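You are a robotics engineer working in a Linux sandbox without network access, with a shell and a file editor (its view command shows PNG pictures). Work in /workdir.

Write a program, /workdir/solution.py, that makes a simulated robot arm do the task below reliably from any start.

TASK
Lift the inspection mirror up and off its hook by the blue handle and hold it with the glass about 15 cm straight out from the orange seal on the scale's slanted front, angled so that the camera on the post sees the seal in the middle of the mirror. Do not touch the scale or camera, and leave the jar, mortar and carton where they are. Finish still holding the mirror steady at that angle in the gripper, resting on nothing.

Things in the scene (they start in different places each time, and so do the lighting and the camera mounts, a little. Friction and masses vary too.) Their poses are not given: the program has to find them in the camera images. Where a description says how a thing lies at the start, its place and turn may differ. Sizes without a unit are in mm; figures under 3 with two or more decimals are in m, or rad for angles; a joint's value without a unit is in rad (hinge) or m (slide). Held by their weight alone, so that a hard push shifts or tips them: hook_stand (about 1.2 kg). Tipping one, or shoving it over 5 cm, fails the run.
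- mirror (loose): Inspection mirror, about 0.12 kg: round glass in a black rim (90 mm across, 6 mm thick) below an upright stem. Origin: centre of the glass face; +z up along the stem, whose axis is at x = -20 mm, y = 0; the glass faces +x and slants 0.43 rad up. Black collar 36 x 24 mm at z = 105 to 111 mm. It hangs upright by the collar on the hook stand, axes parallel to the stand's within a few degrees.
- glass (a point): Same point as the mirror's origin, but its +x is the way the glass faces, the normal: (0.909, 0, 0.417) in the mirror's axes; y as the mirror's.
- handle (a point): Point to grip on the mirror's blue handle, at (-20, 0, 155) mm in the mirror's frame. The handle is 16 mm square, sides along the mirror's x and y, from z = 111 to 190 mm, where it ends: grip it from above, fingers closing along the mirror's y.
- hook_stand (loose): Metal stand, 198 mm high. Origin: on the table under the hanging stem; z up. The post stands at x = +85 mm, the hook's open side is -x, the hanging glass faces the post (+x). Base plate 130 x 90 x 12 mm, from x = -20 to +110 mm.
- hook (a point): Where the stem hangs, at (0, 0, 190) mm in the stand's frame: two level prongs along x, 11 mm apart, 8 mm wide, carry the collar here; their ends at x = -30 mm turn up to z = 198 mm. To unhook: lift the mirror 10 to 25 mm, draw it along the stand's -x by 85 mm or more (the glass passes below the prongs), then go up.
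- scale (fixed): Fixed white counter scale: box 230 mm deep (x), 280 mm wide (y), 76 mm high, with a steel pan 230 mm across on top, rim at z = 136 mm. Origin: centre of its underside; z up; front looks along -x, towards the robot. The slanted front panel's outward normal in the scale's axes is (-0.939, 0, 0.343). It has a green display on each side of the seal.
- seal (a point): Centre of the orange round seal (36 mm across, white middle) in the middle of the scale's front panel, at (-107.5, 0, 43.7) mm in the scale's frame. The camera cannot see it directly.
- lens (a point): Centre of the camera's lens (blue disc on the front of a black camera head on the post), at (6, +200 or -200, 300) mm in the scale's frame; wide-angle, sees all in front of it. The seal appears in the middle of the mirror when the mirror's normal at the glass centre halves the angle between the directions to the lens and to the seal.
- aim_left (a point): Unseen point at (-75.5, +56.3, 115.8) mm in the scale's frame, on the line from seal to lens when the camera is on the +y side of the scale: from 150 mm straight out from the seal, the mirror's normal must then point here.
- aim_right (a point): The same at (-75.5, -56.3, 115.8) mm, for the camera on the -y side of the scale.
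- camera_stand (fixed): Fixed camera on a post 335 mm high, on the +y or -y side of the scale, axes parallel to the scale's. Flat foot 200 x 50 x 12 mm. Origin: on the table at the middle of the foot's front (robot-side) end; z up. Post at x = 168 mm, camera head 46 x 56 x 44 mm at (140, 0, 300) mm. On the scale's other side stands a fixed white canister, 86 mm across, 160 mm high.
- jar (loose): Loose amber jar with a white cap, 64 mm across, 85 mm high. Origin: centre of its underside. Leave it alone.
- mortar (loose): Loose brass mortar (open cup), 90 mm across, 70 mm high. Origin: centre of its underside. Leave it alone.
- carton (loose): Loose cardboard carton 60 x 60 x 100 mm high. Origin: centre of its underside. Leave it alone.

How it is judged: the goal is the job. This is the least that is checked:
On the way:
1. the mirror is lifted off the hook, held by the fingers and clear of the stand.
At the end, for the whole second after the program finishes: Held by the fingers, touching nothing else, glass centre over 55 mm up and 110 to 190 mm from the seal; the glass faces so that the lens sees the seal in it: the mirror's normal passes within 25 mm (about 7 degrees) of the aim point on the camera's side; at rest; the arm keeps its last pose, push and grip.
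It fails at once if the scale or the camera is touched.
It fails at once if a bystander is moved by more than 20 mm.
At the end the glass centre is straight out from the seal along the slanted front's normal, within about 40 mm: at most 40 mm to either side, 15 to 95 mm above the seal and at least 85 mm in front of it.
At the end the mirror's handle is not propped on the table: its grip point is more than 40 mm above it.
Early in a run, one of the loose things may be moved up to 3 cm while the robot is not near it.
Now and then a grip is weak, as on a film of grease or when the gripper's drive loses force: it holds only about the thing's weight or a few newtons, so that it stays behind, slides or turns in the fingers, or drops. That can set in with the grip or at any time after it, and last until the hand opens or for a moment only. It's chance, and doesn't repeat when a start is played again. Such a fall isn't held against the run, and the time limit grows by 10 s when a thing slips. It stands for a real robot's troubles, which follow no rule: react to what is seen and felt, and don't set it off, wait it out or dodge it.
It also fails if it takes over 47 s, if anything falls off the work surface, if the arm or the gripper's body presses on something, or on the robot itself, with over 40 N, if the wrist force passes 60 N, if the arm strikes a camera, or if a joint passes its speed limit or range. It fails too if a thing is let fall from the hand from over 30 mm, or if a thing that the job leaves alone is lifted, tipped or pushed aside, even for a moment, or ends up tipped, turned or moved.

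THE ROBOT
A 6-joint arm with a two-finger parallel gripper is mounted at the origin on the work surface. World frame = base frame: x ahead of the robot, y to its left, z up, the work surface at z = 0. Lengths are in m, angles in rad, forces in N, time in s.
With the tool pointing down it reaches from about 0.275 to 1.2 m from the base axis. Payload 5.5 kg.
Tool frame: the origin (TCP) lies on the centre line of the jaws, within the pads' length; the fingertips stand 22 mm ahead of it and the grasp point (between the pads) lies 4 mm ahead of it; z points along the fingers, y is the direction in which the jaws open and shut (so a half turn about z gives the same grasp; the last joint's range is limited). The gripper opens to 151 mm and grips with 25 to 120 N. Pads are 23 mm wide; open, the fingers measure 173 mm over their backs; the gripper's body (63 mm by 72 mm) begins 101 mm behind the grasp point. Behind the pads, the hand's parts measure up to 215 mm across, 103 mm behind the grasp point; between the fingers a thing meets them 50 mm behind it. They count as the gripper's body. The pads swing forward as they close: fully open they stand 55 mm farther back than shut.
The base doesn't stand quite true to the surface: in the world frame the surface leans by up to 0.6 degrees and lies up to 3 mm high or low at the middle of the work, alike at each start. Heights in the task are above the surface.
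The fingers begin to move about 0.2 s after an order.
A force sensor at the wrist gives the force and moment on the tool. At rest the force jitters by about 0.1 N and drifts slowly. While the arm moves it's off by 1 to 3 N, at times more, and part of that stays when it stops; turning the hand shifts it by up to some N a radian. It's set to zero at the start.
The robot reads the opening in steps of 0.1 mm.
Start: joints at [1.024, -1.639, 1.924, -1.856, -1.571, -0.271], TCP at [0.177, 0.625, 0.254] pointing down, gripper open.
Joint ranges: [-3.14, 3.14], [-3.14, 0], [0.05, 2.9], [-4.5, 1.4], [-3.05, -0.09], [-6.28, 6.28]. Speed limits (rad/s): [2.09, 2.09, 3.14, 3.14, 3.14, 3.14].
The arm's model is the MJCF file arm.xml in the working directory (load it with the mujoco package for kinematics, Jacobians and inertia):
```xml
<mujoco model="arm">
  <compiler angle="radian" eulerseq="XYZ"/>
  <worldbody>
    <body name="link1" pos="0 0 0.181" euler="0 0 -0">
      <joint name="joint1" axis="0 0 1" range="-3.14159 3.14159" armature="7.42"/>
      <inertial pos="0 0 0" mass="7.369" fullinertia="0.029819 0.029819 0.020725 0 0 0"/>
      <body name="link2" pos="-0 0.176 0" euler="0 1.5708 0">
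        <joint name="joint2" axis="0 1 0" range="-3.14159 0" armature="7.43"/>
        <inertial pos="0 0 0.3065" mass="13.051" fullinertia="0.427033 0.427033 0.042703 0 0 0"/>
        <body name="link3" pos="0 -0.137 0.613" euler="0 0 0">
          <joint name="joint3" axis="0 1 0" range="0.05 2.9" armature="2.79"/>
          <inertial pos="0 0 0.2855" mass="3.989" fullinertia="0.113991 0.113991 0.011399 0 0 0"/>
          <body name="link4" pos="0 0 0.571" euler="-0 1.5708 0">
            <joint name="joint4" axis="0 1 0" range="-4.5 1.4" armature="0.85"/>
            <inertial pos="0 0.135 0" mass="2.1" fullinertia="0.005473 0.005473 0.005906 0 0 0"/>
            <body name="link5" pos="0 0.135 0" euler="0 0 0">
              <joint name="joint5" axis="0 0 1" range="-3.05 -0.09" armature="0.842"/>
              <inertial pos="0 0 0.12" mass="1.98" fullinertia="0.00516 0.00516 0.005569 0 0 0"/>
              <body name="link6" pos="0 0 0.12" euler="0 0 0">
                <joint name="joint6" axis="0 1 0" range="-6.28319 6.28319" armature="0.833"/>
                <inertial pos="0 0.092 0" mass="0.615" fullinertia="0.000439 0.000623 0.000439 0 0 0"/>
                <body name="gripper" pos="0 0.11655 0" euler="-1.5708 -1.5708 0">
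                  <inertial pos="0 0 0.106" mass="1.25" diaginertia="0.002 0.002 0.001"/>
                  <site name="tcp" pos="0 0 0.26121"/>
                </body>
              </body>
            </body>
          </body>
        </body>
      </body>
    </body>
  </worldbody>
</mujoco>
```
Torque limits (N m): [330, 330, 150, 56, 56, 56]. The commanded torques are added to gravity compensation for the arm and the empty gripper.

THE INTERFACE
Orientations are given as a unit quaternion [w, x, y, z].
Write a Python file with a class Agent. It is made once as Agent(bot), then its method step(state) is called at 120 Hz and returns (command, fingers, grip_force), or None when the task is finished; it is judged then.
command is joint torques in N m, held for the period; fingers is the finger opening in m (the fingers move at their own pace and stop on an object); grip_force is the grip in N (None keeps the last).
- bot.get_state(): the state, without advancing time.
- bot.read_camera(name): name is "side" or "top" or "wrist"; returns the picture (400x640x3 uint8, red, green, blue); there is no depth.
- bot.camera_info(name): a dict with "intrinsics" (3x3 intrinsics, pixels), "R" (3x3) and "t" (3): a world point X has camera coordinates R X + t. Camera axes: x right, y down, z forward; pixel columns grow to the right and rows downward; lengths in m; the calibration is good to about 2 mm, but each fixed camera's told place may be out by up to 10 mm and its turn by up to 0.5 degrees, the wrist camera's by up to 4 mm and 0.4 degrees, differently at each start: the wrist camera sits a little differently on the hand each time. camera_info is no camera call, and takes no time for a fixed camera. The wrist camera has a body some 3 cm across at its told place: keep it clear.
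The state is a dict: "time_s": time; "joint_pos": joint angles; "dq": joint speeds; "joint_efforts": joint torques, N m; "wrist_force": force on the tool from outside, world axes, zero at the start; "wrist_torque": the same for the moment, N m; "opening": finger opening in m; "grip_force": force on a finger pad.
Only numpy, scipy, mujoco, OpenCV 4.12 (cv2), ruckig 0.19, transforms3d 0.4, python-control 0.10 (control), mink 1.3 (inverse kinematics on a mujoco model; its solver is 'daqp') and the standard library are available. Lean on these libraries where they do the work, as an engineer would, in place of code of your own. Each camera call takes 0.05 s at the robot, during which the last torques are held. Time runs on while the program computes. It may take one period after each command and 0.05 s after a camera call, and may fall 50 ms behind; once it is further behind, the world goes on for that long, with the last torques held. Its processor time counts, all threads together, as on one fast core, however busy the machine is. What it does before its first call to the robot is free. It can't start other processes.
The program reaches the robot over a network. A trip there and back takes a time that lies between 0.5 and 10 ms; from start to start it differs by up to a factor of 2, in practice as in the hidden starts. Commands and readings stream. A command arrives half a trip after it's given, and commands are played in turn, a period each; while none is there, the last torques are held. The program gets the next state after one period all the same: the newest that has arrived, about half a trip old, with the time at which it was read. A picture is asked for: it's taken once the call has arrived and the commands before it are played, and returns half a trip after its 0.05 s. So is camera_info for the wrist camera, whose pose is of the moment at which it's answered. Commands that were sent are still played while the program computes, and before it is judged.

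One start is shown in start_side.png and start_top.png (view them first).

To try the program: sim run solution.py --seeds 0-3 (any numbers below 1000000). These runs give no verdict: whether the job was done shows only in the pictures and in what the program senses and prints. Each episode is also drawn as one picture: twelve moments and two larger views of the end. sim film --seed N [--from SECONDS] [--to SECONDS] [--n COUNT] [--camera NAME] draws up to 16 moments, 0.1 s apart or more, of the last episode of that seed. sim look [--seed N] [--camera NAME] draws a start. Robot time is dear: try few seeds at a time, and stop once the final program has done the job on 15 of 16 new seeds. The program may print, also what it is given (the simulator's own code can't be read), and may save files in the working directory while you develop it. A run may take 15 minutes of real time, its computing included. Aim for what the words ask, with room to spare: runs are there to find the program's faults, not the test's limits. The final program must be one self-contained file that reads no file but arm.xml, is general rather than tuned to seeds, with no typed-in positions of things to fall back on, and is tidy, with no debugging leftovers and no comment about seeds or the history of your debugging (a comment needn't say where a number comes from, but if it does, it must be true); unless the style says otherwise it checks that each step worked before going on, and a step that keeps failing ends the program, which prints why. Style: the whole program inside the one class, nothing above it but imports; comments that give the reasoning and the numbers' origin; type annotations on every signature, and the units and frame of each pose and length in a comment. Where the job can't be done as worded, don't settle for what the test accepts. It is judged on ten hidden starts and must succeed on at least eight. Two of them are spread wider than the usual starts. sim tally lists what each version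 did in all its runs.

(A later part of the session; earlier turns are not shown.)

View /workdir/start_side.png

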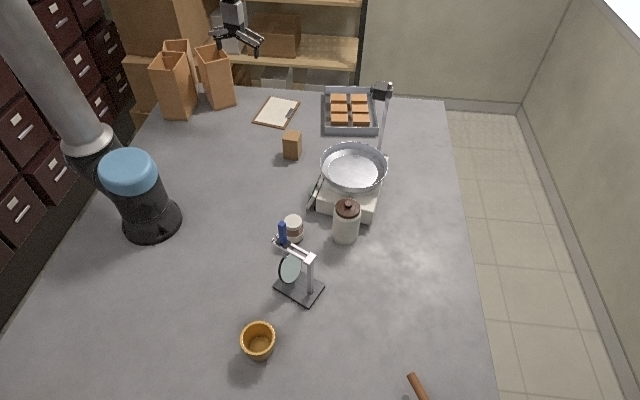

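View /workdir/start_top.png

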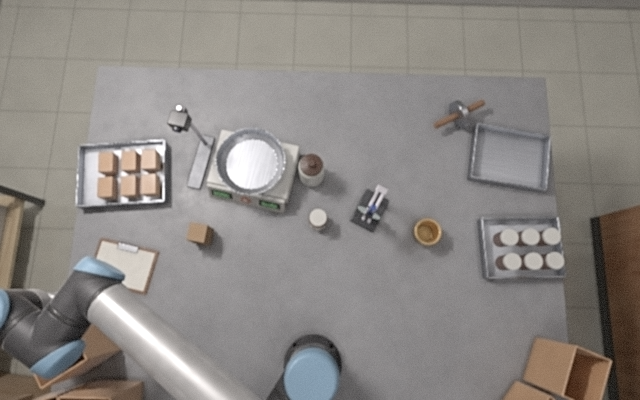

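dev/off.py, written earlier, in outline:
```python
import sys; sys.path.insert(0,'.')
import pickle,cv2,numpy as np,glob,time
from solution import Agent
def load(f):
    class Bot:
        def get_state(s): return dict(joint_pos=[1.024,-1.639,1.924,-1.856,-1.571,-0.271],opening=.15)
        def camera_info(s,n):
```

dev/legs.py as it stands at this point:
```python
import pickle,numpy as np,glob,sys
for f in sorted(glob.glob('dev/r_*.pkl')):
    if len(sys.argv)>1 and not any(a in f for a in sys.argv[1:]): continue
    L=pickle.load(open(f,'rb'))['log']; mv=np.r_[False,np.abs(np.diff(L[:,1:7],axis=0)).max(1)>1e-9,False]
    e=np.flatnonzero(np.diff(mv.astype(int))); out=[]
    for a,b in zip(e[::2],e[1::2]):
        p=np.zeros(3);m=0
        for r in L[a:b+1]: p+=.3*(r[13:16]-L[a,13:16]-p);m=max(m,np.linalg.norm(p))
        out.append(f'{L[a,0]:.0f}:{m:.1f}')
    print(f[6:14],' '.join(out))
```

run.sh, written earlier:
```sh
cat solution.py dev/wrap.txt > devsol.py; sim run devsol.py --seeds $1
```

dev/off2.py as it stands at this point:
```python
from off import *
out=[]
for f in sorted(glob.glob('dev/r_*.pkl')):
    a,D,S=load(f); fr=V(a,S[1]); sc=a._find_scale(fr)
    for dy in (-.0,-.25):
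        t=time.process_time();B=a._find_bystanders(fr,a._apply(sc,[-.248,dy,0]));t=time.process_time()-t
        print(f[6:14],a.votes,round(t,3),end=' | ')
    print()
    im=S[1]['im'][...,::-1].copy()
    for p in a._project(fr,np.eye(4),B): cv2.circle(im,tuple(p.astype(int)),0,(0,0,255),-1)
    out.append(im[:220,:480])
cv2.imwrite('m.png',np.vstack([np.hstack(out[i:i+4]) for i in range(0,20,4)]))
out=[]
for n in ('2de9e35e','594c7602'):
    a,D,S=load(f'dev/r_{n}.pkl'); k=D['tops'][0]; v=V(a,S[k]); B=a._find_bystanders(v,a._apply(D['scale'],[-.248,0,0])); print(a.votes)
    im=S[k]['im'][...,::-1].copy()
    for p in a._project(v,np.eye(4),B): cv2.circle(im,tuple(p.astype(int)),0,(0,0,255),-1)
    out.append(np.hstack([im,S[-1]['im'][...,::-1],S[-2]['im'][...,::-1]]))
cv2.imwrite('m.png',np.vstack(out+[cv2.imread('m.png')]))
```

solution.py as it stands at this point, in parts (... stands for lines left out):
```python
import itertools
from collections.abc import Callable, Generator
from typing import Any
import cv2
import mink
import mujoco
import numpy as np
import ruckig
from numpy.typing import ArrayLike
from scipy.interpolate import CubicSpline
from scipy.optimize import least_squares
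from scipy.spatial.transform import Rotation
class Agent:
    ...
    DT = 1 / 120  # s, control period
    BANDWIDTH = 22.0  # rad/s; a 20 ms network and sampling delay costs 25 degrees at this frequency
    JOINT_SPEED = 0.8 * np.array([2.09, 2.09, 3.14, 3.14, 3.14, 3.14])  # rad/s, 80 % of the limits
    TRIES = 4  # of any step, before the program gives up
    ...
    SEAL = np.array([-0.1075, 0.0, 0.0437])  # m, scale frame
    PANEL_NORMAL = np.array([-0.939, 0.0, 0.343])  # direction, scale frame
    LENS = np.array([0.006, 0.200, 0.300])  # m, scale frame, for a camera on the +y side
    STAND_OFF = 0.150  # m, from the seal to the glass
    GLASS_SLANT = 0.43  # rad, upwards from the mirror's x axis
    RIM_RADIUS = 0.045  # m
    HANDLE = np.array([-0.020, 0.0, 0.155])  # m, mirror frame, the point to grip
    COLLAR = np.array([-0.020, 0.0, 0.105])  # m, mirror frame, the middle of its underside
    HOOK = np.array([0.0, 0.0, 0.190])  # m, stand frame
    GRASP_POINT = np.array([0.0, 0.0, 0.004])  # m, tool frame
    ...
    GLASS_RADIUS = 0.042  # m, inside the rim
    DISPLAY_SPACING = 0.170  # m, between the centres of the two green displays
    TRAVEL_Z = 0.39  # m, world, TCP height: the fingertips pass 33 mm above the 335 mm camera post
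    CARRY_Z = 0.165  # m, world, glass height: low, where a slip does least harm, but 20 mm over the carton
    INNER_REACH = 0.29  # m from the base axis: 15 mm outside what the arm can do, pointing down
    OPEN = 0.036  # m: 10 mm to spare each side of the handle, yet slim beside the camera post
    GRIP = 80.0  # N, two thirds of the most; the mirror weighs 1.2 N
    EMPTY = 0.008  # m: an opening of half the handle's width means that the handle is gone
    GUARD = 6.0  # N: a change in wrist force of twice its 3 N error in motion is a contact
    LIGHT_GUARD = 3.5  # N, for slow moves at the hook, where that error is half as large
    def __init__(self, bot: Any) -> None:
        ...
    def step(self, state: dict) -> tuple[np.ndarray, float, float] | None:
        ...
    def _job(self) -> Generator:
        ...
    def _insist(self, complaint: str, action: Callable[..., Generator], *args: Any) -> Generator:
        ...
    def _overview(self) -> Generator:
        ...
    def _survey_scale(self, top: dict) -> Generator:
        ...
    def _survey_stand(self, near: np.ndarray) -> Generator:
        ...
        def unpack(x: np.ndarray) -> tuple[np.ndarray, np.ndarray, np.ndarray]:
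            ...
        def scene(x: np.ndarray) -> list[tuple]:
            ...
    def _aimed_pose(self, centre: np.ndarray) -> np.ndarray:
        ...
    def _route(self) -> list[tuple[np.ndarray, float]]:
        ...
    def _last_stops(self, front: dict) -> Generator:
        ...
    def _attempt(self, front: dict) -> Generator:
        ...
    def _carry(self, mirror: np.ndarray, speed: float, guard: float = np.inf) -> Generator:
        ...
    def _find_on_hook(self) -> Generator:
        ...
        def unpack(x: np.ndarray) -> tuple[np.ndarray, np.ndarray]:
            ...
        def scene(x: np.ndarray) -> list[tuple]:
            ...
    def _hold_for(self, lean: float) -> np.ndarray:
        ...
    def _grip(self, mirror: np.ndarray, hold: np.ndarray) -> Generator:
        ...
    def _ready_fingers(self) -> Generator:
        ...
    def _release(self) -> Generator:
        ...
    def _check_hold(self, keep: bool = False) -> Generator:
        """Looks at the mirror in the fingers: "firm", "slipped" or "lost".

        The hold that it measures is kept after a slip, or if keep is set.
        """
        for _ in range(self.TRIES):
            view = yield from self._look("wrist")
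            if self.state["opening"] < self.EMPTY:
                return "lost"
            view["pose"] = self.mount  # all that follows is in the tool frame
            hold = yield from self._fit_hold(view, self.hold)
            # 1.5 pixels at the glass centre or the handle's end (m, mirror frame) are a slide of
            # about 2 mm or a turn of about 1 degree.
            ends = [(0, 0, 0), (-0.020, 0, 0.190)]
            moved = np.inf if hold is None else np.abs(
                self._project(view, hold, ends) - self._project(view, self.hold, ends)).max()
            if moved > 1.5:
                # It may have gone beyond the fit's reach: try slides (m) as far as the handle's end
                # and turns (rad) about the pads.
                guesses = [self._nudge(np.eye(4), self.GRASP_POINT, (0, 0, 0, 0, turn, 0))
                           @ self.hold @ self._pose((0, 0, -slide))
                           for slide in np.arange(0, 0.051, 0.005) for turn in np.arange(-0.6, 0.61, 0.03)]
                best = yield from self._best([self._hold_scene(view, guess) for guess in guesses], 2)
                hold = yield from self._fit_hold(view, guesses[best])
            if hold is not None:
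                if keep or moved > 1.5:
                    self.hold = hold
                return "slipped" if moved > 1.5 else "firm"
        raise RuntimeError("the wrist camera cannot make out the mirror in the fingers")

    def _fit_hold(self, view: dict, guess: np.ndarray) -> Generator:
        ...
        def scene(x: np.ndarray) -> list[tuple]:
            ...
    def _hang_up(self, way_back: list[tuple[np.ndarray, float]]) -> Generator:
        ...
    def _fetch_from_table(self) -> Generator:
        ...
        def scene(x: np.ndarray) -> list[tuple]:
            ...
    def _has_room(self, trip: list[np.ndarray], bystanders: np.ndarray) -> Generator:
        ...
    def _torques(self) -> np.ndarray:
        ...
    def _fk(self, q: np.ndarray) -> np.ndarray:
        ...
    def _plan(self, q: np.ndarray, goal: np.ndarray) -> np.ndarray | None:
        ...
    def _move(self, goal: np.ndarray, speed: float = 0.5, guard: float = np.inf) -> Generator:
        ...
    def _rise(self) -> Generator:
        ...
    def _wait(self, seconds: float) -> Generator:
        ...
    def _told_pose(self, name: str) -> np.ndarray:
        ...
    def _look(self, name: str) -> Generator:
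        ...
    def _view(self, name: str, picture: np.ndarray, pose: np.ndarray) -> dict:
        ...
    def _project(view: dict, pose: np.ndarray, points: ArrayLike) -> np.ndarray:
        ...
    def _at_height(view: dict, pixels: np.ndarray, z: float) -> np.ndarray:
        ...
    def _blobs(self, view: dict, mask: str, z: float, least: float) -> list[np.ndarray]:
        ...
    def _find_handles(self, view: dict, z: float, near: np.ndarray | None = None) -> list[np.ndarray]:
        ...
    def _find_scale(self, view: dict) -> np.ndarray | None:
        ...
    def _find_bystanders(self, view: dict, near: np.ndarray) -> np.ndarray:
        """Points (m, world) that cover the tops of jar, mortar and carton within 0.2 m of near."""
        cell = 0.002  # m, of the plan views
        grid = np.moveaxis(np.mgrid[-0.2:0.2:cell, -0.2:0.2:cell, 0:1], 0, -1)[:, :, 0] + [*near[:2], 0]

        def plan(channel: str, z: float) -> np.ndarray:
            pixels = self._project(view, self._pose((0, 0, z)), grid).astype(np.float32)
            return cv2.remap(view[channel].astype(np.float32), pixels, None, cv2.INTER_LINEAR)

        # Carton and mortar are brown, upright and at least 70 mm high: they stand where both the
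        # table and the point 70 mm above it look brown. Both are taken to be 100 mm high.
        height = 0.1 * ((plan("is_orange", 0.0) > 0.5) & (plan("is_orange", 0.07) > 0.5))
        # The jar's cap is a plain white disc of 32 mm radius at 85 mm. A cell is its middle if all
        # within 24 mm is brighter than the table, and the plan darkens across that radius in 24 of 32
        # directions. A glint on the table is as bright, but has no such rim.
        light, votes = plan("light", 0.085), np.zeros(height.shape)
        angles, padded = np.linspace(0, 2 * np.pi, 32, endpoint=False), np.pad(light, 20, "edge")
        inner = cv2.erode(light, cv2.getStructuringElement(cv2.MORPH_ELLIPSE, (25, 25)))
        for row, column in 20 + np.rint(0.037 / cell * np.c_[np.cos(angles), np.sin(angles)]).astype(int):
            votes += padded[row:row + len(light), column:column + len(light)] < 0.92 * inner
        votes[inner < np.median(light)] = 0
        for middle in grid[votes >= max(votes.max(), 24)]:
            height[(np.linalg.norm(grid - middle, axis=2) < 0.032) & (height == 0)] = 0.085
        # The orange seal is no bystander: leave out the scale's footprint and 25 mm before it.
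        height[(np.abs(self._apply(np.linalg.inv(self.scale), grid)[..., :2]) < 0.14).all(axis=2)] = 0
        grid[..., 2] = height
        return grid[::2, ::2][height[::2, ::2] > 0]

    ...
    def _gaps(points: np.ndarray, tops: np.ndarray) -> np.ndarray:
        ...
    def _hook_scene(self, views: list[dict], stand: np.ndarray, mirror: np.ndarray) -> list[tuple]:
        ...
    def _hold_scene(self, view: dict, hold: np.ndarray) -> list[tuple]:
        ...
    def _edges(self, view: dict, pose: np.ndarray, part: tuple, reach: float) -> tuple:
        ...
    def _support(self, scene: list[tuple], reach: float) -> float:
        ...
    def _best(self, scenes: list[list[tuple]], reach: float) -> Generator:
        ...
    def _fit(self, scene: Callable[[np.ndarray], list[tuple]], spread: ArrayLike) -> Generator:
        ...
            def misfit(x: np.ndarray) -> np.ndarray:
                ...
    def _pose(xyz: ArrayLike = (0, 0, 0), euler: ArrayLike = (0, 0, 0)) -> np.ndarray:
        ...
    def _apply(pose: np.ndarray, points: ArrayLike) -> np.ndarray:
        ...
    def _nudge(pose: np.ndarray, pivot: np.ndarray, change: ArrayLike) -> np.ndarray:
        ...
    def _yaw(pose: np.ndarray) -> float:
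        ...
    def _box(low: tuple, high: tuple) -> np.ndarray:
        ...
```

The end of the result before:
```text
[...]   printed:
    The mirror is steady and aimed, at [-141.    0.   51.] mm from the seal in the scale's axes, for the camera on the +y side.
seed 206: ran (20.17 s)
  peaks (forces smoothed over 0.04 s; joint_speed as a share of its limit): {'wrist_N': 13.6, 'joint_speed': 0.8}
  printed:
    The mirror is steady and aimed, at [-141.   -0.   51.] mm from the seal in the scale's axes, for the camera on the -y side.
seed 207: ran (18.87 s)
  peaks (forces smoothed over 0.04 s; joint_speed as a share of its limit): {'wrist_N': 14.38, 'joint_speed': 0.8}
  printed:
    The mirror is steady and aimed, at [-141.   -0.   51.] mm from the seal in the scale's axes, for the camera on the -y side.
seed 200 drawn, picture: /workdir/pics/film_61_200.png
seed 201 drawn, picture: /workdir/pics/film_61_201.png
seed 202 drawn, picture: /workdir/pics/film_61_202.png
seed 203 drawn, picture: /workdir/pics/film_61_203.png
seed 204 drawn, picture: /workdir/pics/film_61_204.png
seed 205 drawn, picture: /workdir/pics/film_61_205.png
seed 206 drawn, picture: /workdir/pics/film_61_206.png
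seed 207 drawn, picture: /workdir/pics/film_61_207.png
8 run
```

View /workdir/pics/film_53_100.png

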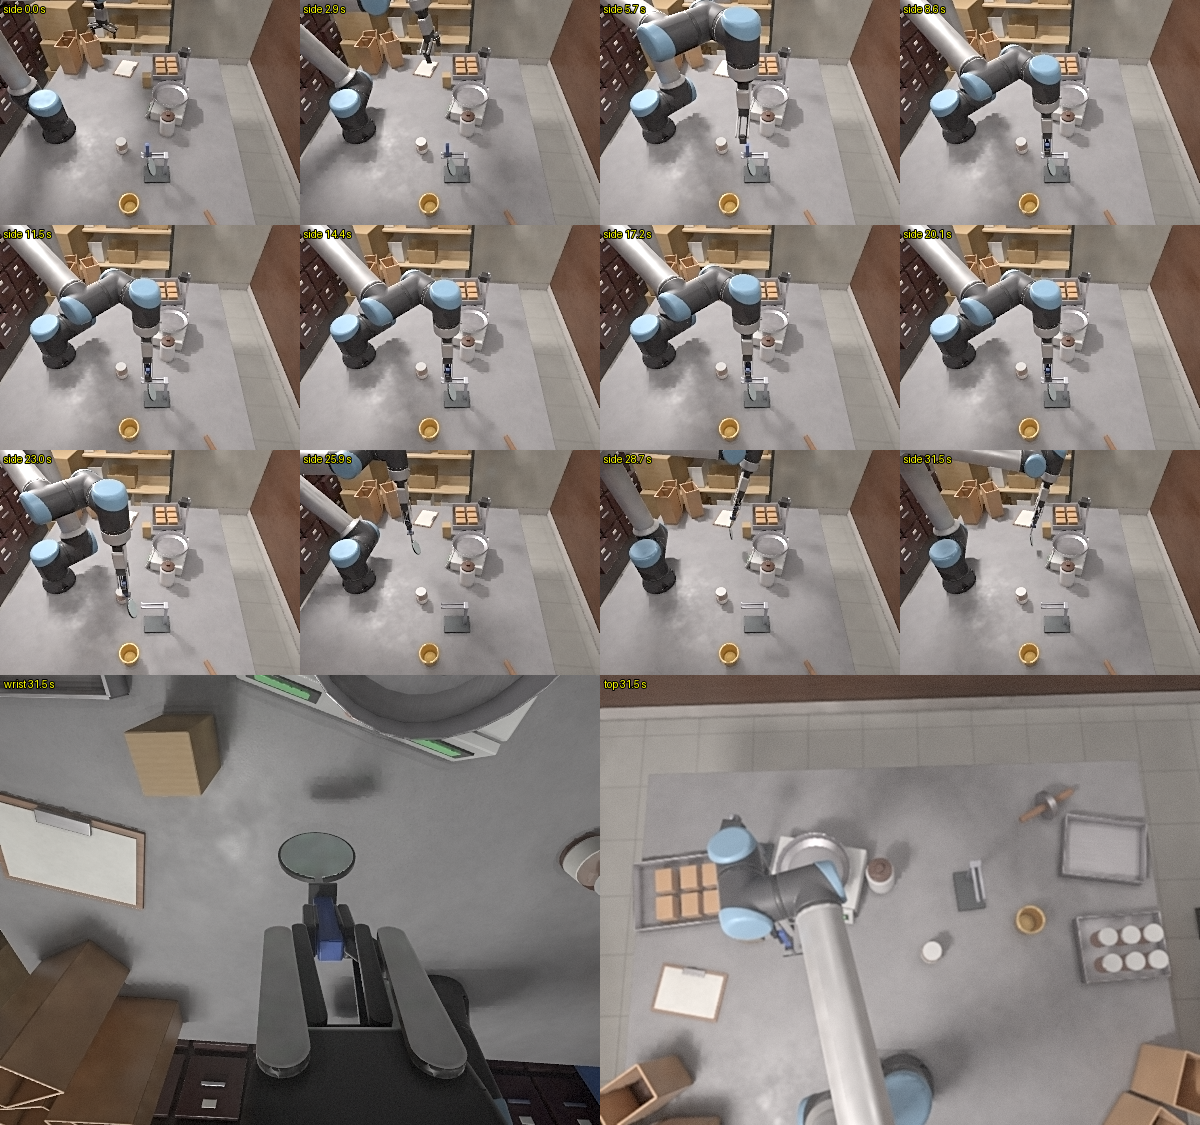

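```bash
cd /workdir; cat > dev/wrap.txt <<'E'

import pickle, zlib
np.set_printoptions(precision=4,suppress=True,linewidth=170)
Base=Agent
class Agent(Base):
    def __init__(s,bot):
        s.shots=[];s.log=[];s.fits=[]
        super().__init__(bot)
    def _view(s,name,pic,pose):
        s.shots.append(dict(name=name,im=pic,pose=pose,tool=s._fk(s.state['joint_pos']),t=s.state['time_s'],K=s.intrinsics[name]))
        v=super()._view(name,pic,pose); v['id']=len(s.shots)-1; return v
    def _fit(s,scene,spread):
        x=yield from super()._fit(scene,spread)
        s.fits.append((str(len(x)),s.state['time_s'],[(v['id'],s._project(v,p,q[0])) for v,p,q in scene(x)]))
        if len(x)>6: print(f"{s.state['time_s']:.2f} fit",np.round(x*1000,1))
        return x
    def _fit_hold(s,view,guess):
        h=yield from super()._fit_hold(view,guess)
        e=[(0,0,0),(-.02,0,.19)]
        print(f"{s.state['time_s']:.2f} hold",None if h is None else ((s._project(view,h,e)-s._project(view,s.hold,e))[:,1].round(1),[round(s._support([p],1.5),2) for p in s._hold_scene(view,h)]),f"op {s.state['opening']:.4f} {s.state['grip_force']:.0f}",s.state['wrist_force'].round(1))
        return h
    def step(s,st):
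        r=super().step(st)
        s.log.append(np.r_[st['time_s'],s.q,st['joint_pos'],st['wrist_force'],st['wrist_torque'],st['opening'],st['grip_force']])
        if r is None:
            for n in ('top','side','wrist'): s._view(n,s.bot.read_camera(n),s._told_pose(n))
            name='%08x'%zlib.crc32(s.shots[0]['im'].tobytes()); print('saved',name)
            pickle.dump(dict(shots=s.shots,log=np.array(s.log),fits=s.fits,mount=s.mount,hold=s.hold,scale=s.scale,side=s.side),open(f'/workdir/dev/r_{name}.pkl','wb'))
        return r
E
sh dev/run.sh 100,200,204 | cut -c1-170
```

```text
seed 100: ran (20.25 s)
  peaks (forces smoothed over 0.04 s; joint_speed as a share of its limit): {'wrist_N': 9.53, 'joint_speed': 0.8}
  printed:
    6.14 fit [ 0.7 -0.9  1.1 -6.4  0.4 35.7 -0.4 -0.3 -0.  -0.   0.1  7.9  1.1 -0.8  0.2  1.7 -0.5 -0.6]
    6.80 fit [ 1.9 -0.   0.  -0.  -0.  -3.4  1.3 -0.2 -0.  -2.1  1.5 10.5]
    9.32 hold (array([ 0.4, -0.9]), [0.84, 0.79]) op 0.0132 81 [-2.5  1.5  9.3]
    10.23 hold (array([-0.3, -0.2]), [0.84, 0.5]) op 0.0131 80 [-1.6  0.6 -1.2]
    11.91 hold (array([ 0. , -0.2]), [1.0, 0.5]) op 0.0131 80 [-1.4  0.4 -1.4]
    13.04 hold (array([ 0.1, -0.3]), [1.0, 0.57]) op 0.0131 80 [-1.5  0.6 -1. ]
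    15.39 hold (array([ 0.4, -0.3]), [0.86, 0.5]) op 0.0131 80 [-1.4  0.4 -1.1]
    16.92 hold (array([ 0.1, -0.3]), [0.8, 0.5]) op 0.0131 80 [-1.1  1.1 -0.9]
    18.20 hold (array([ 0. , -0.4]), [0.93, 0.5]) op 0.0131 80 [-1.3  0.7 -0.7]
    18.79 hold (array([ 0. , -0.3]), [0.95, 0.5]) op 0.0131 80 [-1.4  0.7 -0.7]
    The mirror is steady and aimed, at [-141.    0.   51.] mm from the seal in the scale's axes, for the camera on the +y side.
    saved cf3cdd19
seed 200: ran (20.11 s)
  peaks (forces smoothed over 0.04 s; joint_speed as a share of its limit): {'wrist_N': 14.81, 'joint_speed': 0.8}
  printed:
    5.92 fit [ 0.4 -0.7 -2.  -4.7  0.9  8.6 -0.1  0.  -0.  -0.4  0.2 10.8  1.2  1.  -0.6 -0.9  3.7  1. ]
    6.58 fit [ 0.   0.1 -0.  -0.   0.  -1.5  2.1  0.1 -0.  -2.5  0.6  4.1]
    9.13 hold (array([0.1, 2. ]), [0.82, 0.29]) op 0.0132 81 [-2.   1.4 10.8]
    9.41 hold (array([0.1, 2. ]), [0.82, 0.29]) op 0.0132 82 [-2.3  1.9 14.7]
    10.27 hold (array([-0.1, -0.1]), [0.86, 0.29]) op 0.0131 80 [-0.1 -0.1 -1.6]
    11.97 hold (array([ 0.2, -1. ]), [1.0, 0.29]) op 0.0131 80 [ 0.   0.  -1.4]
    12.62 hold (array([ 0.2, -0.8]), [1.0, 0.29]) op 0.0131 80 [-0.  -0.1 -1.5]
    14.37 hold (array([ 0.2, -2.1]), [1.0, 0.64]) op 0.0131 80 [-0.2 -0.1 -1.9]
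    14.64 hold (array([ 0.2, -2.1]), [1.0, 0.77]) op 0.0131 80 [-0.1 -0.1 -1.7]
    15.30 hold (array([ 0., -0.]), [1.0, 0.71]) op 0.0131 80 [ 0.  -0.  -1.5]
    16.82 hold (array([-0.3, -0.9]), [1.0, 0.62]) op 0.0131 80 [-0.8  0.2 -1.1]
    18.07 hold (array([-0.3, -1. ]), [1.0, 0.77]) op 0.0131 80 [-0.6 -0.3 -1.4]
    18.66 hold (array([-0.3, -1. ]), [0.98, 0.69]) op 0.0131 80 [-0.6  0.  -1.6]
    The mirror is steady and aimed, at [-141.    0.   51.] mm from the seal in the scale's axes, for the camera on the +y side.
    saved 368c46e7
seed 204: ran (19.46 s)
  peaks (forces smoothed over 0.04 s; joint_speed as a share of its limit): {'wrist_N': 14.15, 'joint_speed': 0.8}
  printed:
    5.99 fit [-1.4 -0.6 -0.2 -5.2 -3.4 20.9  0.2 -0.3 -0.   0.1 -0.5  5.9  1.4  0.3  0.   2.9  2.2  0.3]
    6.65 fit [-0.4  0.2  0.  -0.   0.  -4.3  1.1 -0.1 -0.  -1.9  1.6 14.3]
    9.18 hold (array([ 0.3, -2.3]), [0.84, 0.54]) op 0.0132 81 [-1.9  1.1 10.2]
    9.46 hold (array([ 0.3, -2.3]), [0.84, 0.54]) op 0.0132 82 [-2.1  1.2 14. ]
    10.38 hold (array([-0.1, -0.1]), [0.88, 0.54]) op 0.0131 80 [ 0.2  0.3 -1.4]
    12.08 hold (array([ 0.2, -0.1]), [1.0, 0.54]) op 0.0131 80 [ 0.5  0.2 -1.1]
    12.93 hold (array([ 0.1, -0.1]), [1.0, 0.54]) op 0.0131 80 [ 0.1  0.2 -1. ]
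    14.63 hold (array([0.1, 0. ]), [1.0, 0.54]) op 0.0131 80 [ 0.3  0.  -1.1]
    16.15 hold (array([0.1, 0.2]), [1.0, 0.62]) op 0.0131 80 [ 0.  -0.1 -1.2]
    17.42 hold (array([0.1, 0.2]), [1.0, 0.54]) op 0.0131 80 [-0.3  0.3 -1.2]
    18.00 hold (array([0.1, 0.2]), [1.0, 0.54]) op 0.0131 80 [-0.1  0.3 -1. ]
    The mirror is steady and aimed, at [-141.    0.   51.] mm from the seal in the scale's axes, for the camera on the +y side.
    saved 8906bc68
seed 100 drawn, picture: /workdir/pics/film_64_100.png
seed 200 drawn, picture: /workdir/pics/film_64_200.png
seed 204 drawn, picture: /workdir/pics/film_64_204.png
3 run
```

```bash
cd /workdir; python - <<'E'
s=open('solution.py').read()
i=s.index("            # 1.5 pixels at the glass"); j=s.index("                # It may have gone beyond")
s=s[:i]+'''            # Watch the glass centre and the handle's end (m, mirror frame). 1.5 pixels at the first
            # are a turn of 1 degree. The second's blue edge shifts with the light, so it is allowed
            # 4 pixels, a slide of 5 mm.
            marks = [(0, 0, 0), (-0.020, 0, 0.190)]
            moved = hold is None or (np.linalg.norm(
                self._project(view, hold, marks) - self._project(view, self.hold, marks), axis=1) > [1.5, 4]).any()
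            if moved:
'''+s[j:]
s=s.replace("keep or moved > 1.5","keep or moved").replace('"slipped" if moved > 1.5','"slipped" if moved').replace("TRIES = 4 ","TRIES = 5 ")
s=s.replace("darkens across that radius in 24 of 32\n        # directions.","is darker at 37 mm in 24 of 32\n        # directions.")
open('solution.py','w').write(s)
E
cat > dev/check.py <<'E'
from off import *
def run(g):
    try:
        while True: next(g)
    except StopIteration as e: return e.value
out=[]
for n in 'cf3cdd19 368c46e7 8906bc68 29644a52 456f8d00 2de9e35e 594c7602 15a91892 2d4668fc'.split():
    a,D,S=load(f'dev/r_{n}.pkl'); sc=a._find_scale(V(a,S[0])); v=V(a,S[-2]); M=S[-1]['tool']@D['hold']
    def ev(sc,M):
        G=np.linalg.inv(sc)@M; c=G[:3,3]; nn=G[:3,:3]@[.909,0,.417]; d=np.array([-.0755,.0563*D['side'],.1158])-c
        return (c-a.SEAL)*1000,round(1000*np.linalg.norm(np.cross(d,nn)),1)
    print(n,'own',*ev(D['scale'],M),'| scale from top camera',*ev(sc,M))
    im=cv2.resize(S[-2]['im'][...,::-1],None,fx=4,fy=4,interpolation=cv2.INTER_CUBIC)
    for P in (a.glass[0]*45/42,a.handle[0]): cv2.polylines(im,[cv2.convexHull((a._project(v,M,P)*4+1.5).astype('i4'))],True,(0,0,255),1)
    c=(a._project(v,M,[0,0,.05])*4).astype(int); out.append(im[c[1]-200:c[1]+200,c[0]-200:c[0]+200])
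cv2.imwrite('m.png',np.vstack([np.hstack(out[:4]),np.hstack(out[4:8])]))
E
python dev/check.py
```

View /workdir/m.png

```text
cf3cdd19 own [-140.912    0.003   51.422] 0.0 | scale from top camera [-138.234   16.917   51.422] 15.5
368c46e7 own [-140.913    0.09    51.426] 0.1 | scale from top camera [-134.864    8.453   51.426] 6.5
8906bc68 own [-140.794    0.028   51.453] 0.0 | scale from top camera [-148.965    6.137   51.453] 10.0
29644a52 own [-140.839   -0.097   51.477] 0.1 | scale from top camera [-152.553   -2.85    51.477] 2.6
456f8d00 own [-140.861   -0.02    51.398] 0.0 | scale from top camera [-142.565    1.506   51.398] 1.2
2de9e35e own [-159.533  -29.966   58.366] 9.7 | scale from top camera [-170.639  -39.278   58.366] 18.1
594c7602 own [-140.829   -0.044   51.43 ] 0.1 | scale from top camera [-154.666   -2.054   51.43 ] 7.2
15a91892 own [-140.942    0.062   51.454] 0.1 | scale from top camera [-141.602    5.949   51.454] 6.7
2d4668fc own [-140.811    0.006   51.494] 0.1 | scale from top camera [-141.629    5.972   51.494] 6.2
```

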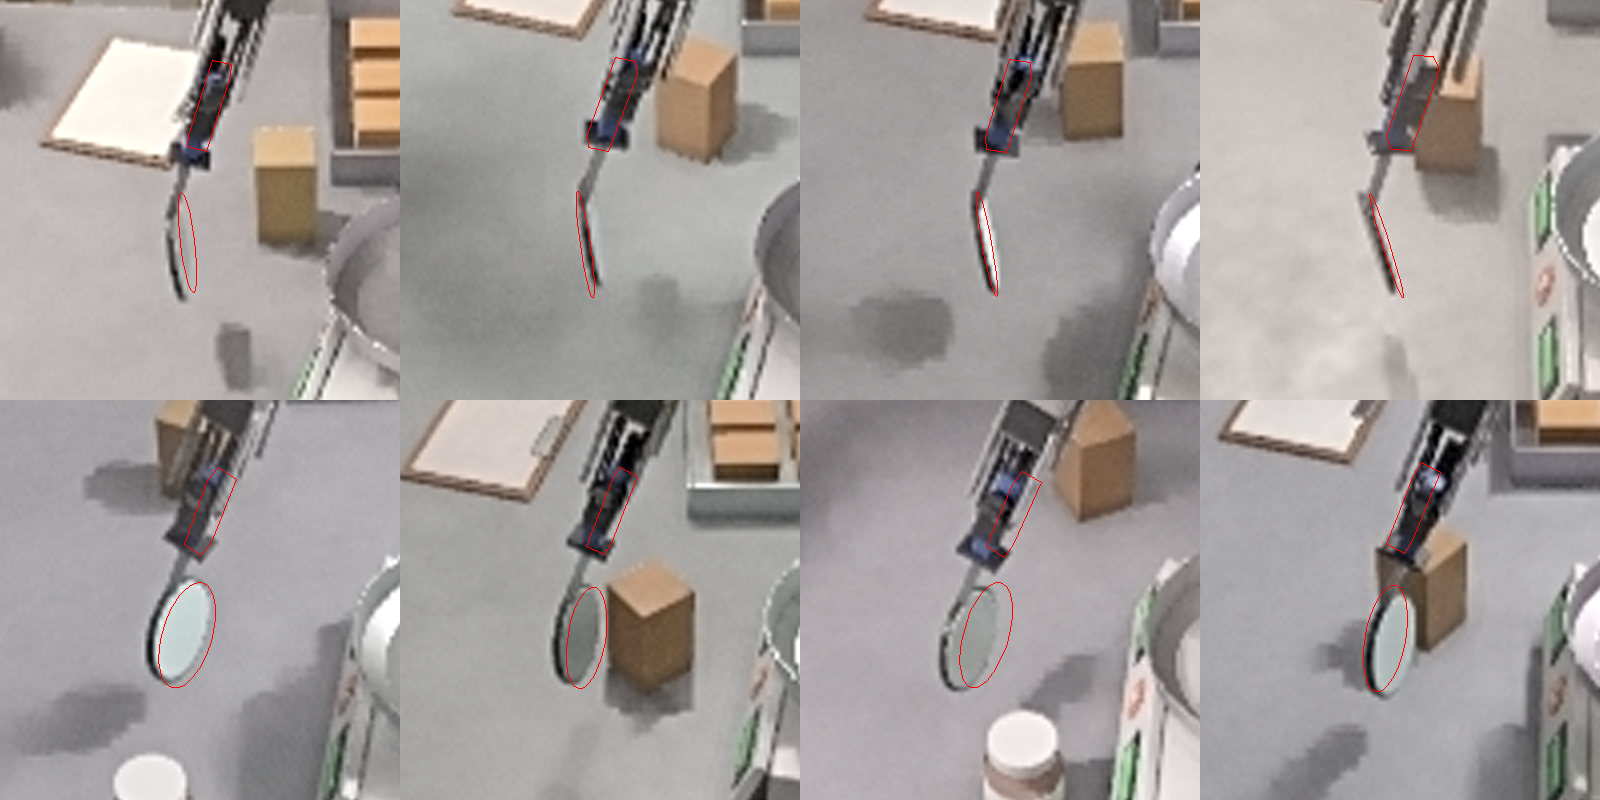

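```bash
cd /workdir; sim run solution.py --seeds 300-307 | cut -c1-170 | grep -v "printed:"
```

```text
seed 300: ran (20.02 s)
  peaks (forces smoothed over 0.04 s; joint_speed as a share of its limit): {'wrist_N': 9.75, 'joint_speed': 0.8}
    The mirror is steady and aimed, at [-141.    0.   51.] mm from the seal in the scale's axes, for the camera on the -y side.
seed 301: ran (24.94 s)
  peaks (forces smoothed over 0.04 s; joint_speed as a share of its limit): {'wrist_N': 10.37, 'joint_speed': 0.8}
    The grip is weak: hanging the mirror up to grip it afresh.
    The mirror is steady and aimed, at [-141.    0.   51.] mm from the seal in the scale's axes, for the camera on the -y side.
seed 302: ran (19.57 s)
  peaks (forces smoothed over 0.04 s; joint_speed as a share of its limit): {'wrist_N': 10.86, 'joint_speed': 0.8}
    The mirror is steady and aimed, at [-141.    0.   51.] mm from the seal in the scale's axes, for the camera on the +y side.
seed 303: ran (19.09 s)
  peaks (forces smoothed over 0.04 s; joint_speed as a share of its limit): {'wrist_N': 9.74, 'joint_speed': 0.8}
    The mirror is steady and aimed, at [-141.    0.   52.] mm from the seal in the scale's axes, for the camera on the -y side.
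seed 304: ran (18.5 s)
  peaks (forces smoothed over 0.04 s; joint_speed as a share of its limit): {'wrist_N': 8.86, 'joint_speed': 0.8}
    The mirror is steady and aimed, at [-141.    0.   51.] mm from the seal in the scale's axes, for the camera on the +y side.
seed 305: ran (18.3 s)
  peaks (forces smoothed over 0.04 s; joint_speed as a share of its limit): {'wrist_N': 9.1, 'joint_speed': 0.8}
    The mirror is steady and aimed, at [-141.   -0.   51.] mm from the seal in the scale's axes, for the camera on the -y side.
seed 306: ran (18.77 s)
  peaks (forces smoothed over 0.04 s; joint_speed as a share of its limit): {'wrist_N': 9.13, 'joint_speed': 0.8}
    The mirror is steady and aimed, at [-141.    0.   51.] mm from the seal in the scale's axes, for the camera on the -y side.
seed 307: ran (18.21 s)
  peaks (forces smoothed over 0.04 s; joint_speed as a share of its limit): {'wrist_N': 10.92, 'joint_speed': 0.8}
    The mirror is steady and aimed, at [-141.    0.   51.] mm from the seal in the scale's axes, for the camera on the -y side.
seed 300 drawn, picture: /workdir/pics/film_72_300.png
seed 301 drawn, picture: /workdir/pics/film_72_301.png
seed 302 drawn, picture: /workdir/pics/film_72_302.png
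seed 303 drawn, picture: /workdir/pics/film_72_303.png
seed 304 drawn, picture: /workdir/pics/film_72_304.png
seed 305 drawn, picture: /workdir/pics/film_72_305.png
seed 306 drawn, picture: /workdir/pics/film_72_306.png
seed 307 drawn, picture: /workdir/pics/film_72_307.png
8 run
```

```bash
cd /workdir; sim run solution.py --seeds 308-315 | cut -c1-170 | grep -v "printed:\|drawn"; python - <<'E'
import cv2,numpy as np,glob,os
for k,rng in enumerate((range(300,308),range(308,316))):
    out=[]
    for s in rng:
        f=max(glob.glob(f'pics/film_*_{s}.png'),key=os.path.getmtime); m=cv2.imread(f)
        t=np.hstack([m[:225,:300],m[450:675,900:],cv2.resize(m[675:,:600],(300,225),interpolation=cv2.INTER_AREA)])
        cv2.putText(t,str(s),(5,215),0,.7,(0,255,255),2); out.append(t)
    cv2.imwrite(f'e{k}.png',np.vstack([np.hstack(out[i:i+2]) for i in range(0,8,2)]))
E
```

View /workdir/e0.png

View /workdir/e1.png

```text
seed 308: ran (18.98 s, 0.05 s of it while the program computed)
  peaks (forces smoothed over 0.04 s; joint_speed as a share of its limit): {'wrist_N': 9.71, 'joint_speed': 0.8}
    The mirror is steady and aimed, at [-141.    0.   51.] mm from the seal in the scale's axes, for the camera on the +y side.
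seed 309: ran (19.61 s)
  peaks (forces smoothed over 0.04 s; joint_speed as a share of its limit): {'wrist_N': 10.14, 'joint_speed': 0.8}
    The mirror is steady and aimed, at [-141.   -0.   51.] mm from the seal in the scale's axes, for the camera on the +y side.
seed 310: ran (19.89 s)
  peaks (forces smoothed over 0.04 s; joint_speed as a share of its limit): {'wrist_N': 10.35, 'joint_speed': 0.8}
    The mirror is steady and aimed, at [-141.    0.   51.] mm from the seal in the scale's axes, for the camera on the +y side.
seed 311: ran (18.26 s)
  peaks (forces smoothed over 0.04 s; joint_speed as a share of its limit): {'wrist_N': 10.63, 'joint_speed': 0.8}
    The mirror is steady and aimed, at [-141.    0.   51.] mm from the seal in the scale's axes, for the camera on the +y side.
seed 312: ran (18.66 s)
  peaks (forces smoothed over 0.04 s; joint_speed as a share of its limit): {'wrist_N': 9.97, 'joint_speed': 0.8}
    The mirror is steady and aimed, at [-141.   -0.   51.] mm from the seal in the scale's axes, for the camera on the -y side.
seed 313: ran (19.6 s)
  peaks (forces smoothed over 0.04 s; joint_speed as a share of its limit): {'wrist_N': 9.65, 'joint_speed': 0.8}
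    The mirror is steady and aimed, at [-141.    0.   51.] mm from the seal in the scale's axes, for the camera on the -y side.
seed 314: ran (19.51 s)
  peaks (forces smoothed over 0.04 s; joint_speed as a share of its limit): {'wrist_N': 9.38, 'joint_speed': 0.8}
    The mirror is steady and aimed, at [-141.    0.   51.] mm from the seal in the scale's axes, for the camera on the +y side.
seed 315: ran (20.08 s)
  peaks (forces smoothed over 0.04 s; joint_speed as a share of its limit): {'wrist_N': 10.67, 'joint_speed': 0.8}
    The mirror is steady and aimed, at [-122.   30.   65.] mm from the seal in the scale's axes, for the camera on the +y side.
8 run
```

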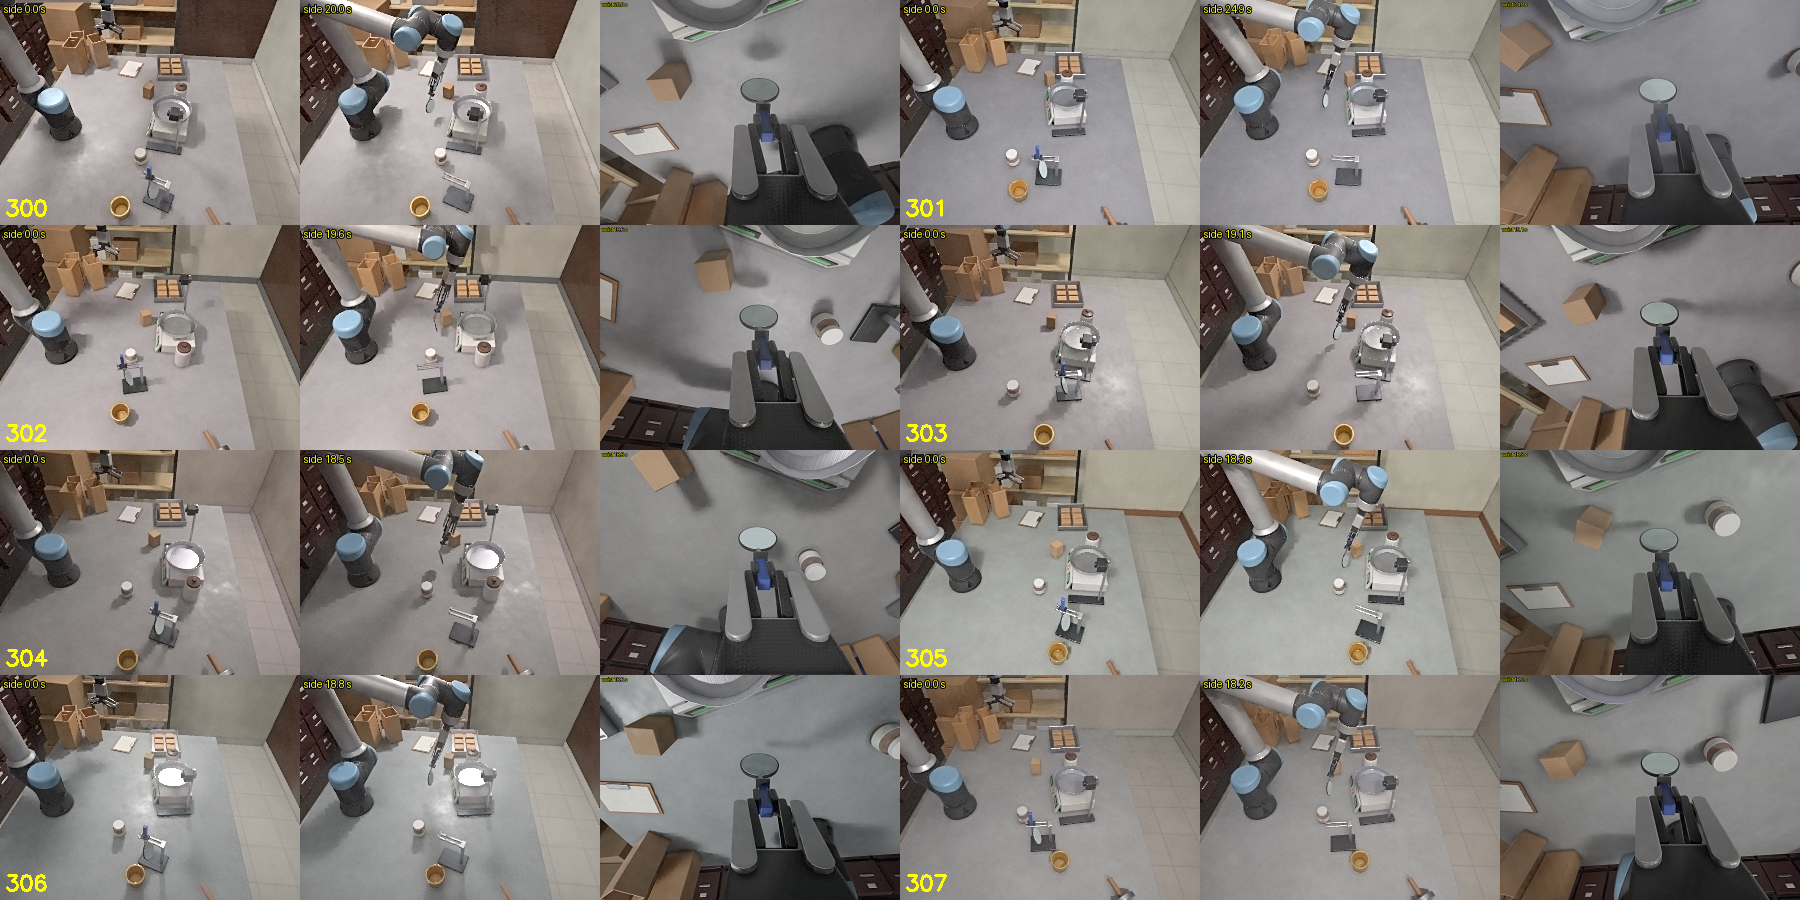

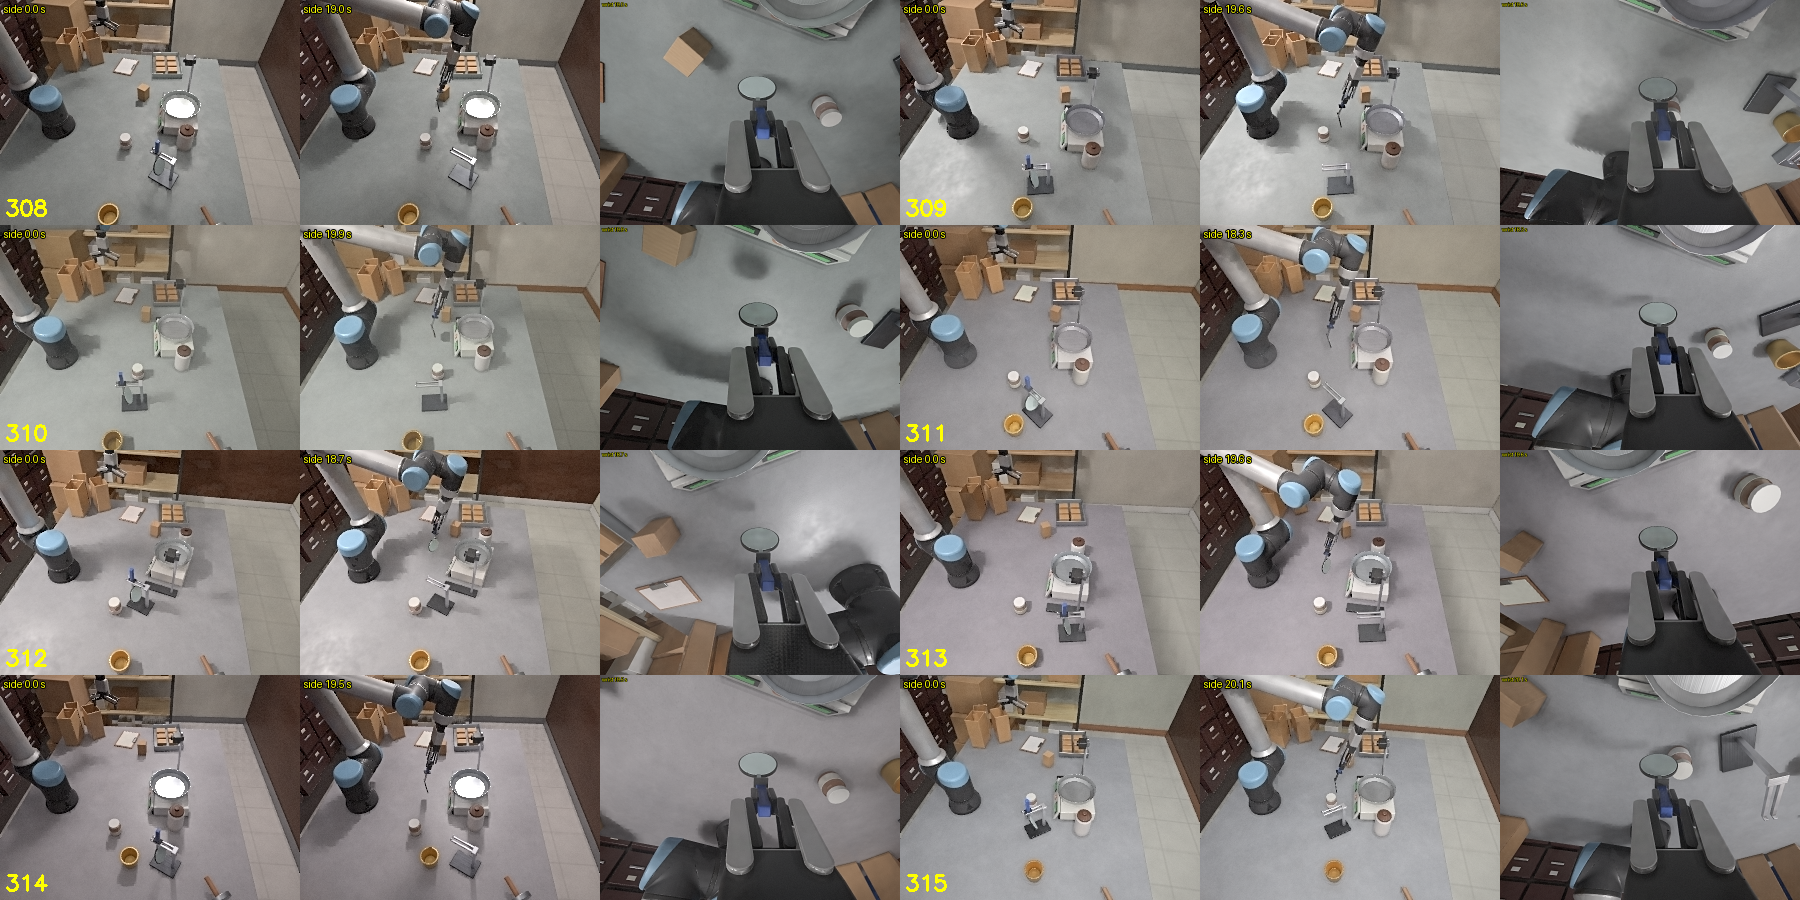

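```bash
cd /workdir; sh dev/run.sh 315 | tail -8 | cut -c1-150; f=$(ls -t dev/r_*.pkl | head -1); python dev/legs.py $f; python - <<E
import sys; sys.path.insert(0,'dev')
from off import *
a,D,S=load('$f'); a.scale=D['scale']; M=S[-1]['tool']@D['hold']; spot=a._apply(a.scale,[-.248,0,0])
rim=a._apply(M,a.glass[0]*45/42)
for k in (1,len(S)-7,len(S)-4):
    B=a._find_bystanders(V(a,S[k]),spot); J=B[B[:,2]<.09]
    print(round(S[k]['t'],1),'jar',a._apply(np.linalg.inv(a.scale),J.mean(0)) if len(J) else None,'room',a._gaps(rim,B).min())
cv2.imwrite('m.png',np.hstack([S[k]['im'][...,::-1] for k in (1,len(S)-7,-1)]))
E
grep -n "_dbg\|seed\|lambda" solution.py; python -m pyflakes solution.py 2>/dev/null; sim tally | tail -8
```

View /workdir/m.png

```text
    14.19 hold (array([ 0.1, -0.1]), [1.0, 0.57]) op 0.0131 80 [-0.8 -0.8 -1.5]
    17.07 hold (array([-0. , -0.3]), [1.0, 0.43]) op 0.0131 80 [-0.4 -0.3 -1.4]
    18.20 hold (array([-0.2, -0.1]), [1.0, 0.43]) op 0.0131 80 [-0.8 -0.6 -1.2]
    18.78 hold (array([-0.2, -0.1]), [1.0, 0.43]) op 0.0131 80 [-0.6 -0.5 -1.4]
    The mirror is steady and aimed, at [-122.   30.   65.] mm from the seal in the scale's axes, for the camera on the +y side.
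    saved 78e1c94c
seed 315 drawn, picture: /workdir/pics/film_81_315.png
1 run
78e1c94c 0:3.4 3:4.4 4:3.3 6:1.4 7:2.0 9:13.0 10:1.1 12:2.2 13:2.6 15:2.6 17:1.3
3.0 jar [-0.253 -0.038  0.085] room 0.00999794649392304
14.3 jar [-0.256 -0.039  0.085] room 0.012800430437209015
18.7 jar None room 1.0
version 19, devsol.py: 1 runs, on seeds 9; peak wrist force 10 N, highest fall 0 mm, largest shift of a thing to be left alone 0 mm
version 20, devsol.py: 1 runs, on seeds 7; peak wrist force 11 N, highest fall 0 mm, largest shift of a thing to be left alone 0 mm
version 21, devsol.py: 1 runs, on seeds 8; peak wrist force 10 N, highest fall 0 mm, largest shift of a thing to be left alone 0 mm
version 22, solution.py: 8 runs, on seeds 100-107; peak wrist force 22 N, highest fall 0 mm, largest shift of a thing to be left alone 0 mm
version 23, solution.py: 9 runs, on seeds 100,200-207; peak wrist force 15 N, highest fall 0 mm, largest shift of a thing to be left alone 0 mm
version 24, devsol.py: 3 runs, on seeds 100,200,204; peak wrist force 15 N, highest fall 0 mm, largest shift of a thing to be left alone 0 mm
version 25, solution.py as it stands: 16 runs, on seeds 300-315; peak wrist force 11 N, highest fall 0 mm, largest shift of a thing to be left alone 0 mm
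version 26, devsol.py: 1 runs, on seeds 315; peak wrist force 11 N, highest fall 0 mm, largest shift of a thing to be left alone 0 mm
```

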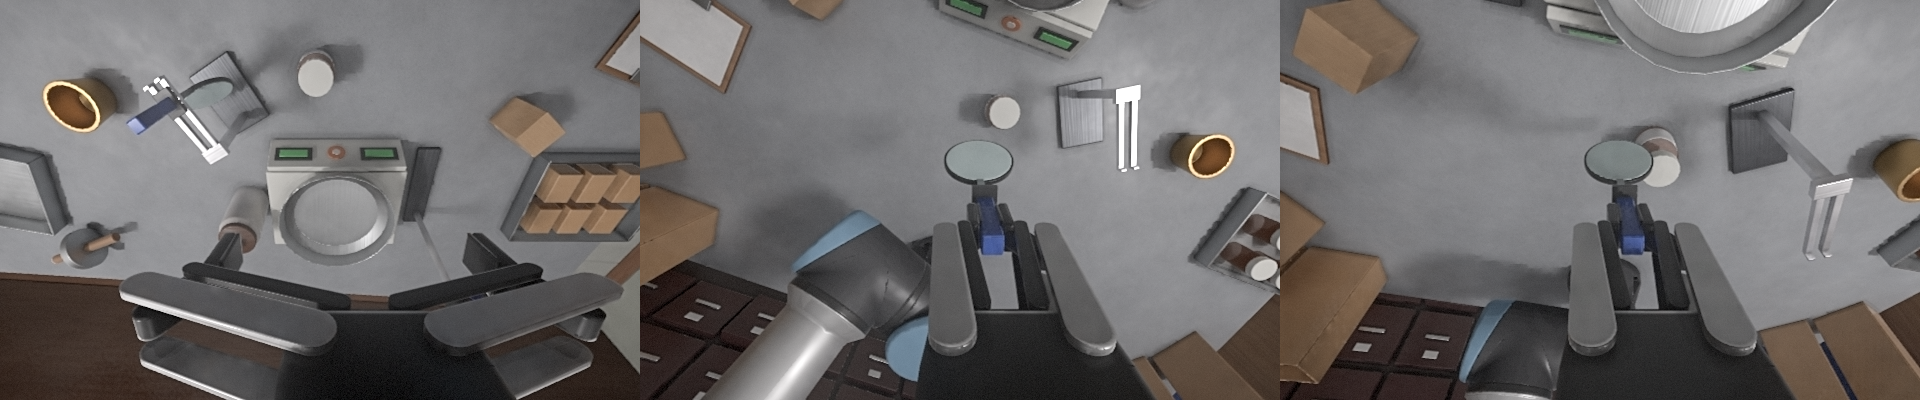

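```bash
cd /workdir; sim tally | cut -c1-230; rm -f probe0.py probe1.py devsol.py m.png m2.png e0.png e1.png; rm -rf __pycache__; ls; wc -l solution.py
```

```text
versions 1-14: 33 runs
version 15, devsol.py: 3 runs, on seeds 0,4-5; peak wrist force 11 N, highest fall 88 mm, largest shift of a thing to be left alone 0 mm
version 16, devsol.py: 3 runs, on seeds 1,3,6; peak wrist force 14 N, highest fall 99 mm, largest shift of a thing to be left alone 0 mm
version 17, devsol.py: 1 runs, on seeds 7; peak wrist force 11 N, highest fall 0 mm, largest shift of a thing to be left alone 0 mm
version 18, devsol.py: 1 runs, on seeds 8; peak wrist force 10 N, highest fall 0 mm, largest shift of a thing to be left alone 0 mm
version 19, devsol.py: 1 runs, on seeds 9; peak wrist force 10 N, highest fall 0 mm, largest shift of a thing to be left alone 0 mm
version 20, devsol.py: 1 runs, on seeds 7; peak wrist force 11 N, highest fall 0 mm, largest shift of a thing to be left alone 0 mm
version 21, devsol.py: 1 runs, on seeds 8; peak wrist force 10 N, highest fall 0 mm, largest shift of a thing to be left alone 0 mm
version 22, solution.py: 8 runs, on seeds 100-107; peak wrist force 22 N, highest fall 0 mm, largest shift of a thing to be left alone 0 mm
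version 23, solution.py: 9 runs, on seeds 100,200-207; peak wrist force 15 N, highest fall 0 mm, largest shift of a thing to be left alone 0 mm
version 24, devsol.py: 3 runs, on seeds 100,200,204; peak wrist force 15 N, highest fall 0 mm, largest shift of a thing to be left alone 0 mm
version 25, solution.py as it stands: 16 runs, on seeds 300-315; peak wrist force 11 N, highest fall 0 mm, largest shift of a thing to be left alone 0 mm
version 26, devsol.py: 1 runs, on seeds 315; peak wrist force 11 N, highest fall 0 mm, largest shift of a thing to be left alone 0 mm
arm.xml
dev
pics
solution.py
start_side.png
start_top.png
822 solution.py
```

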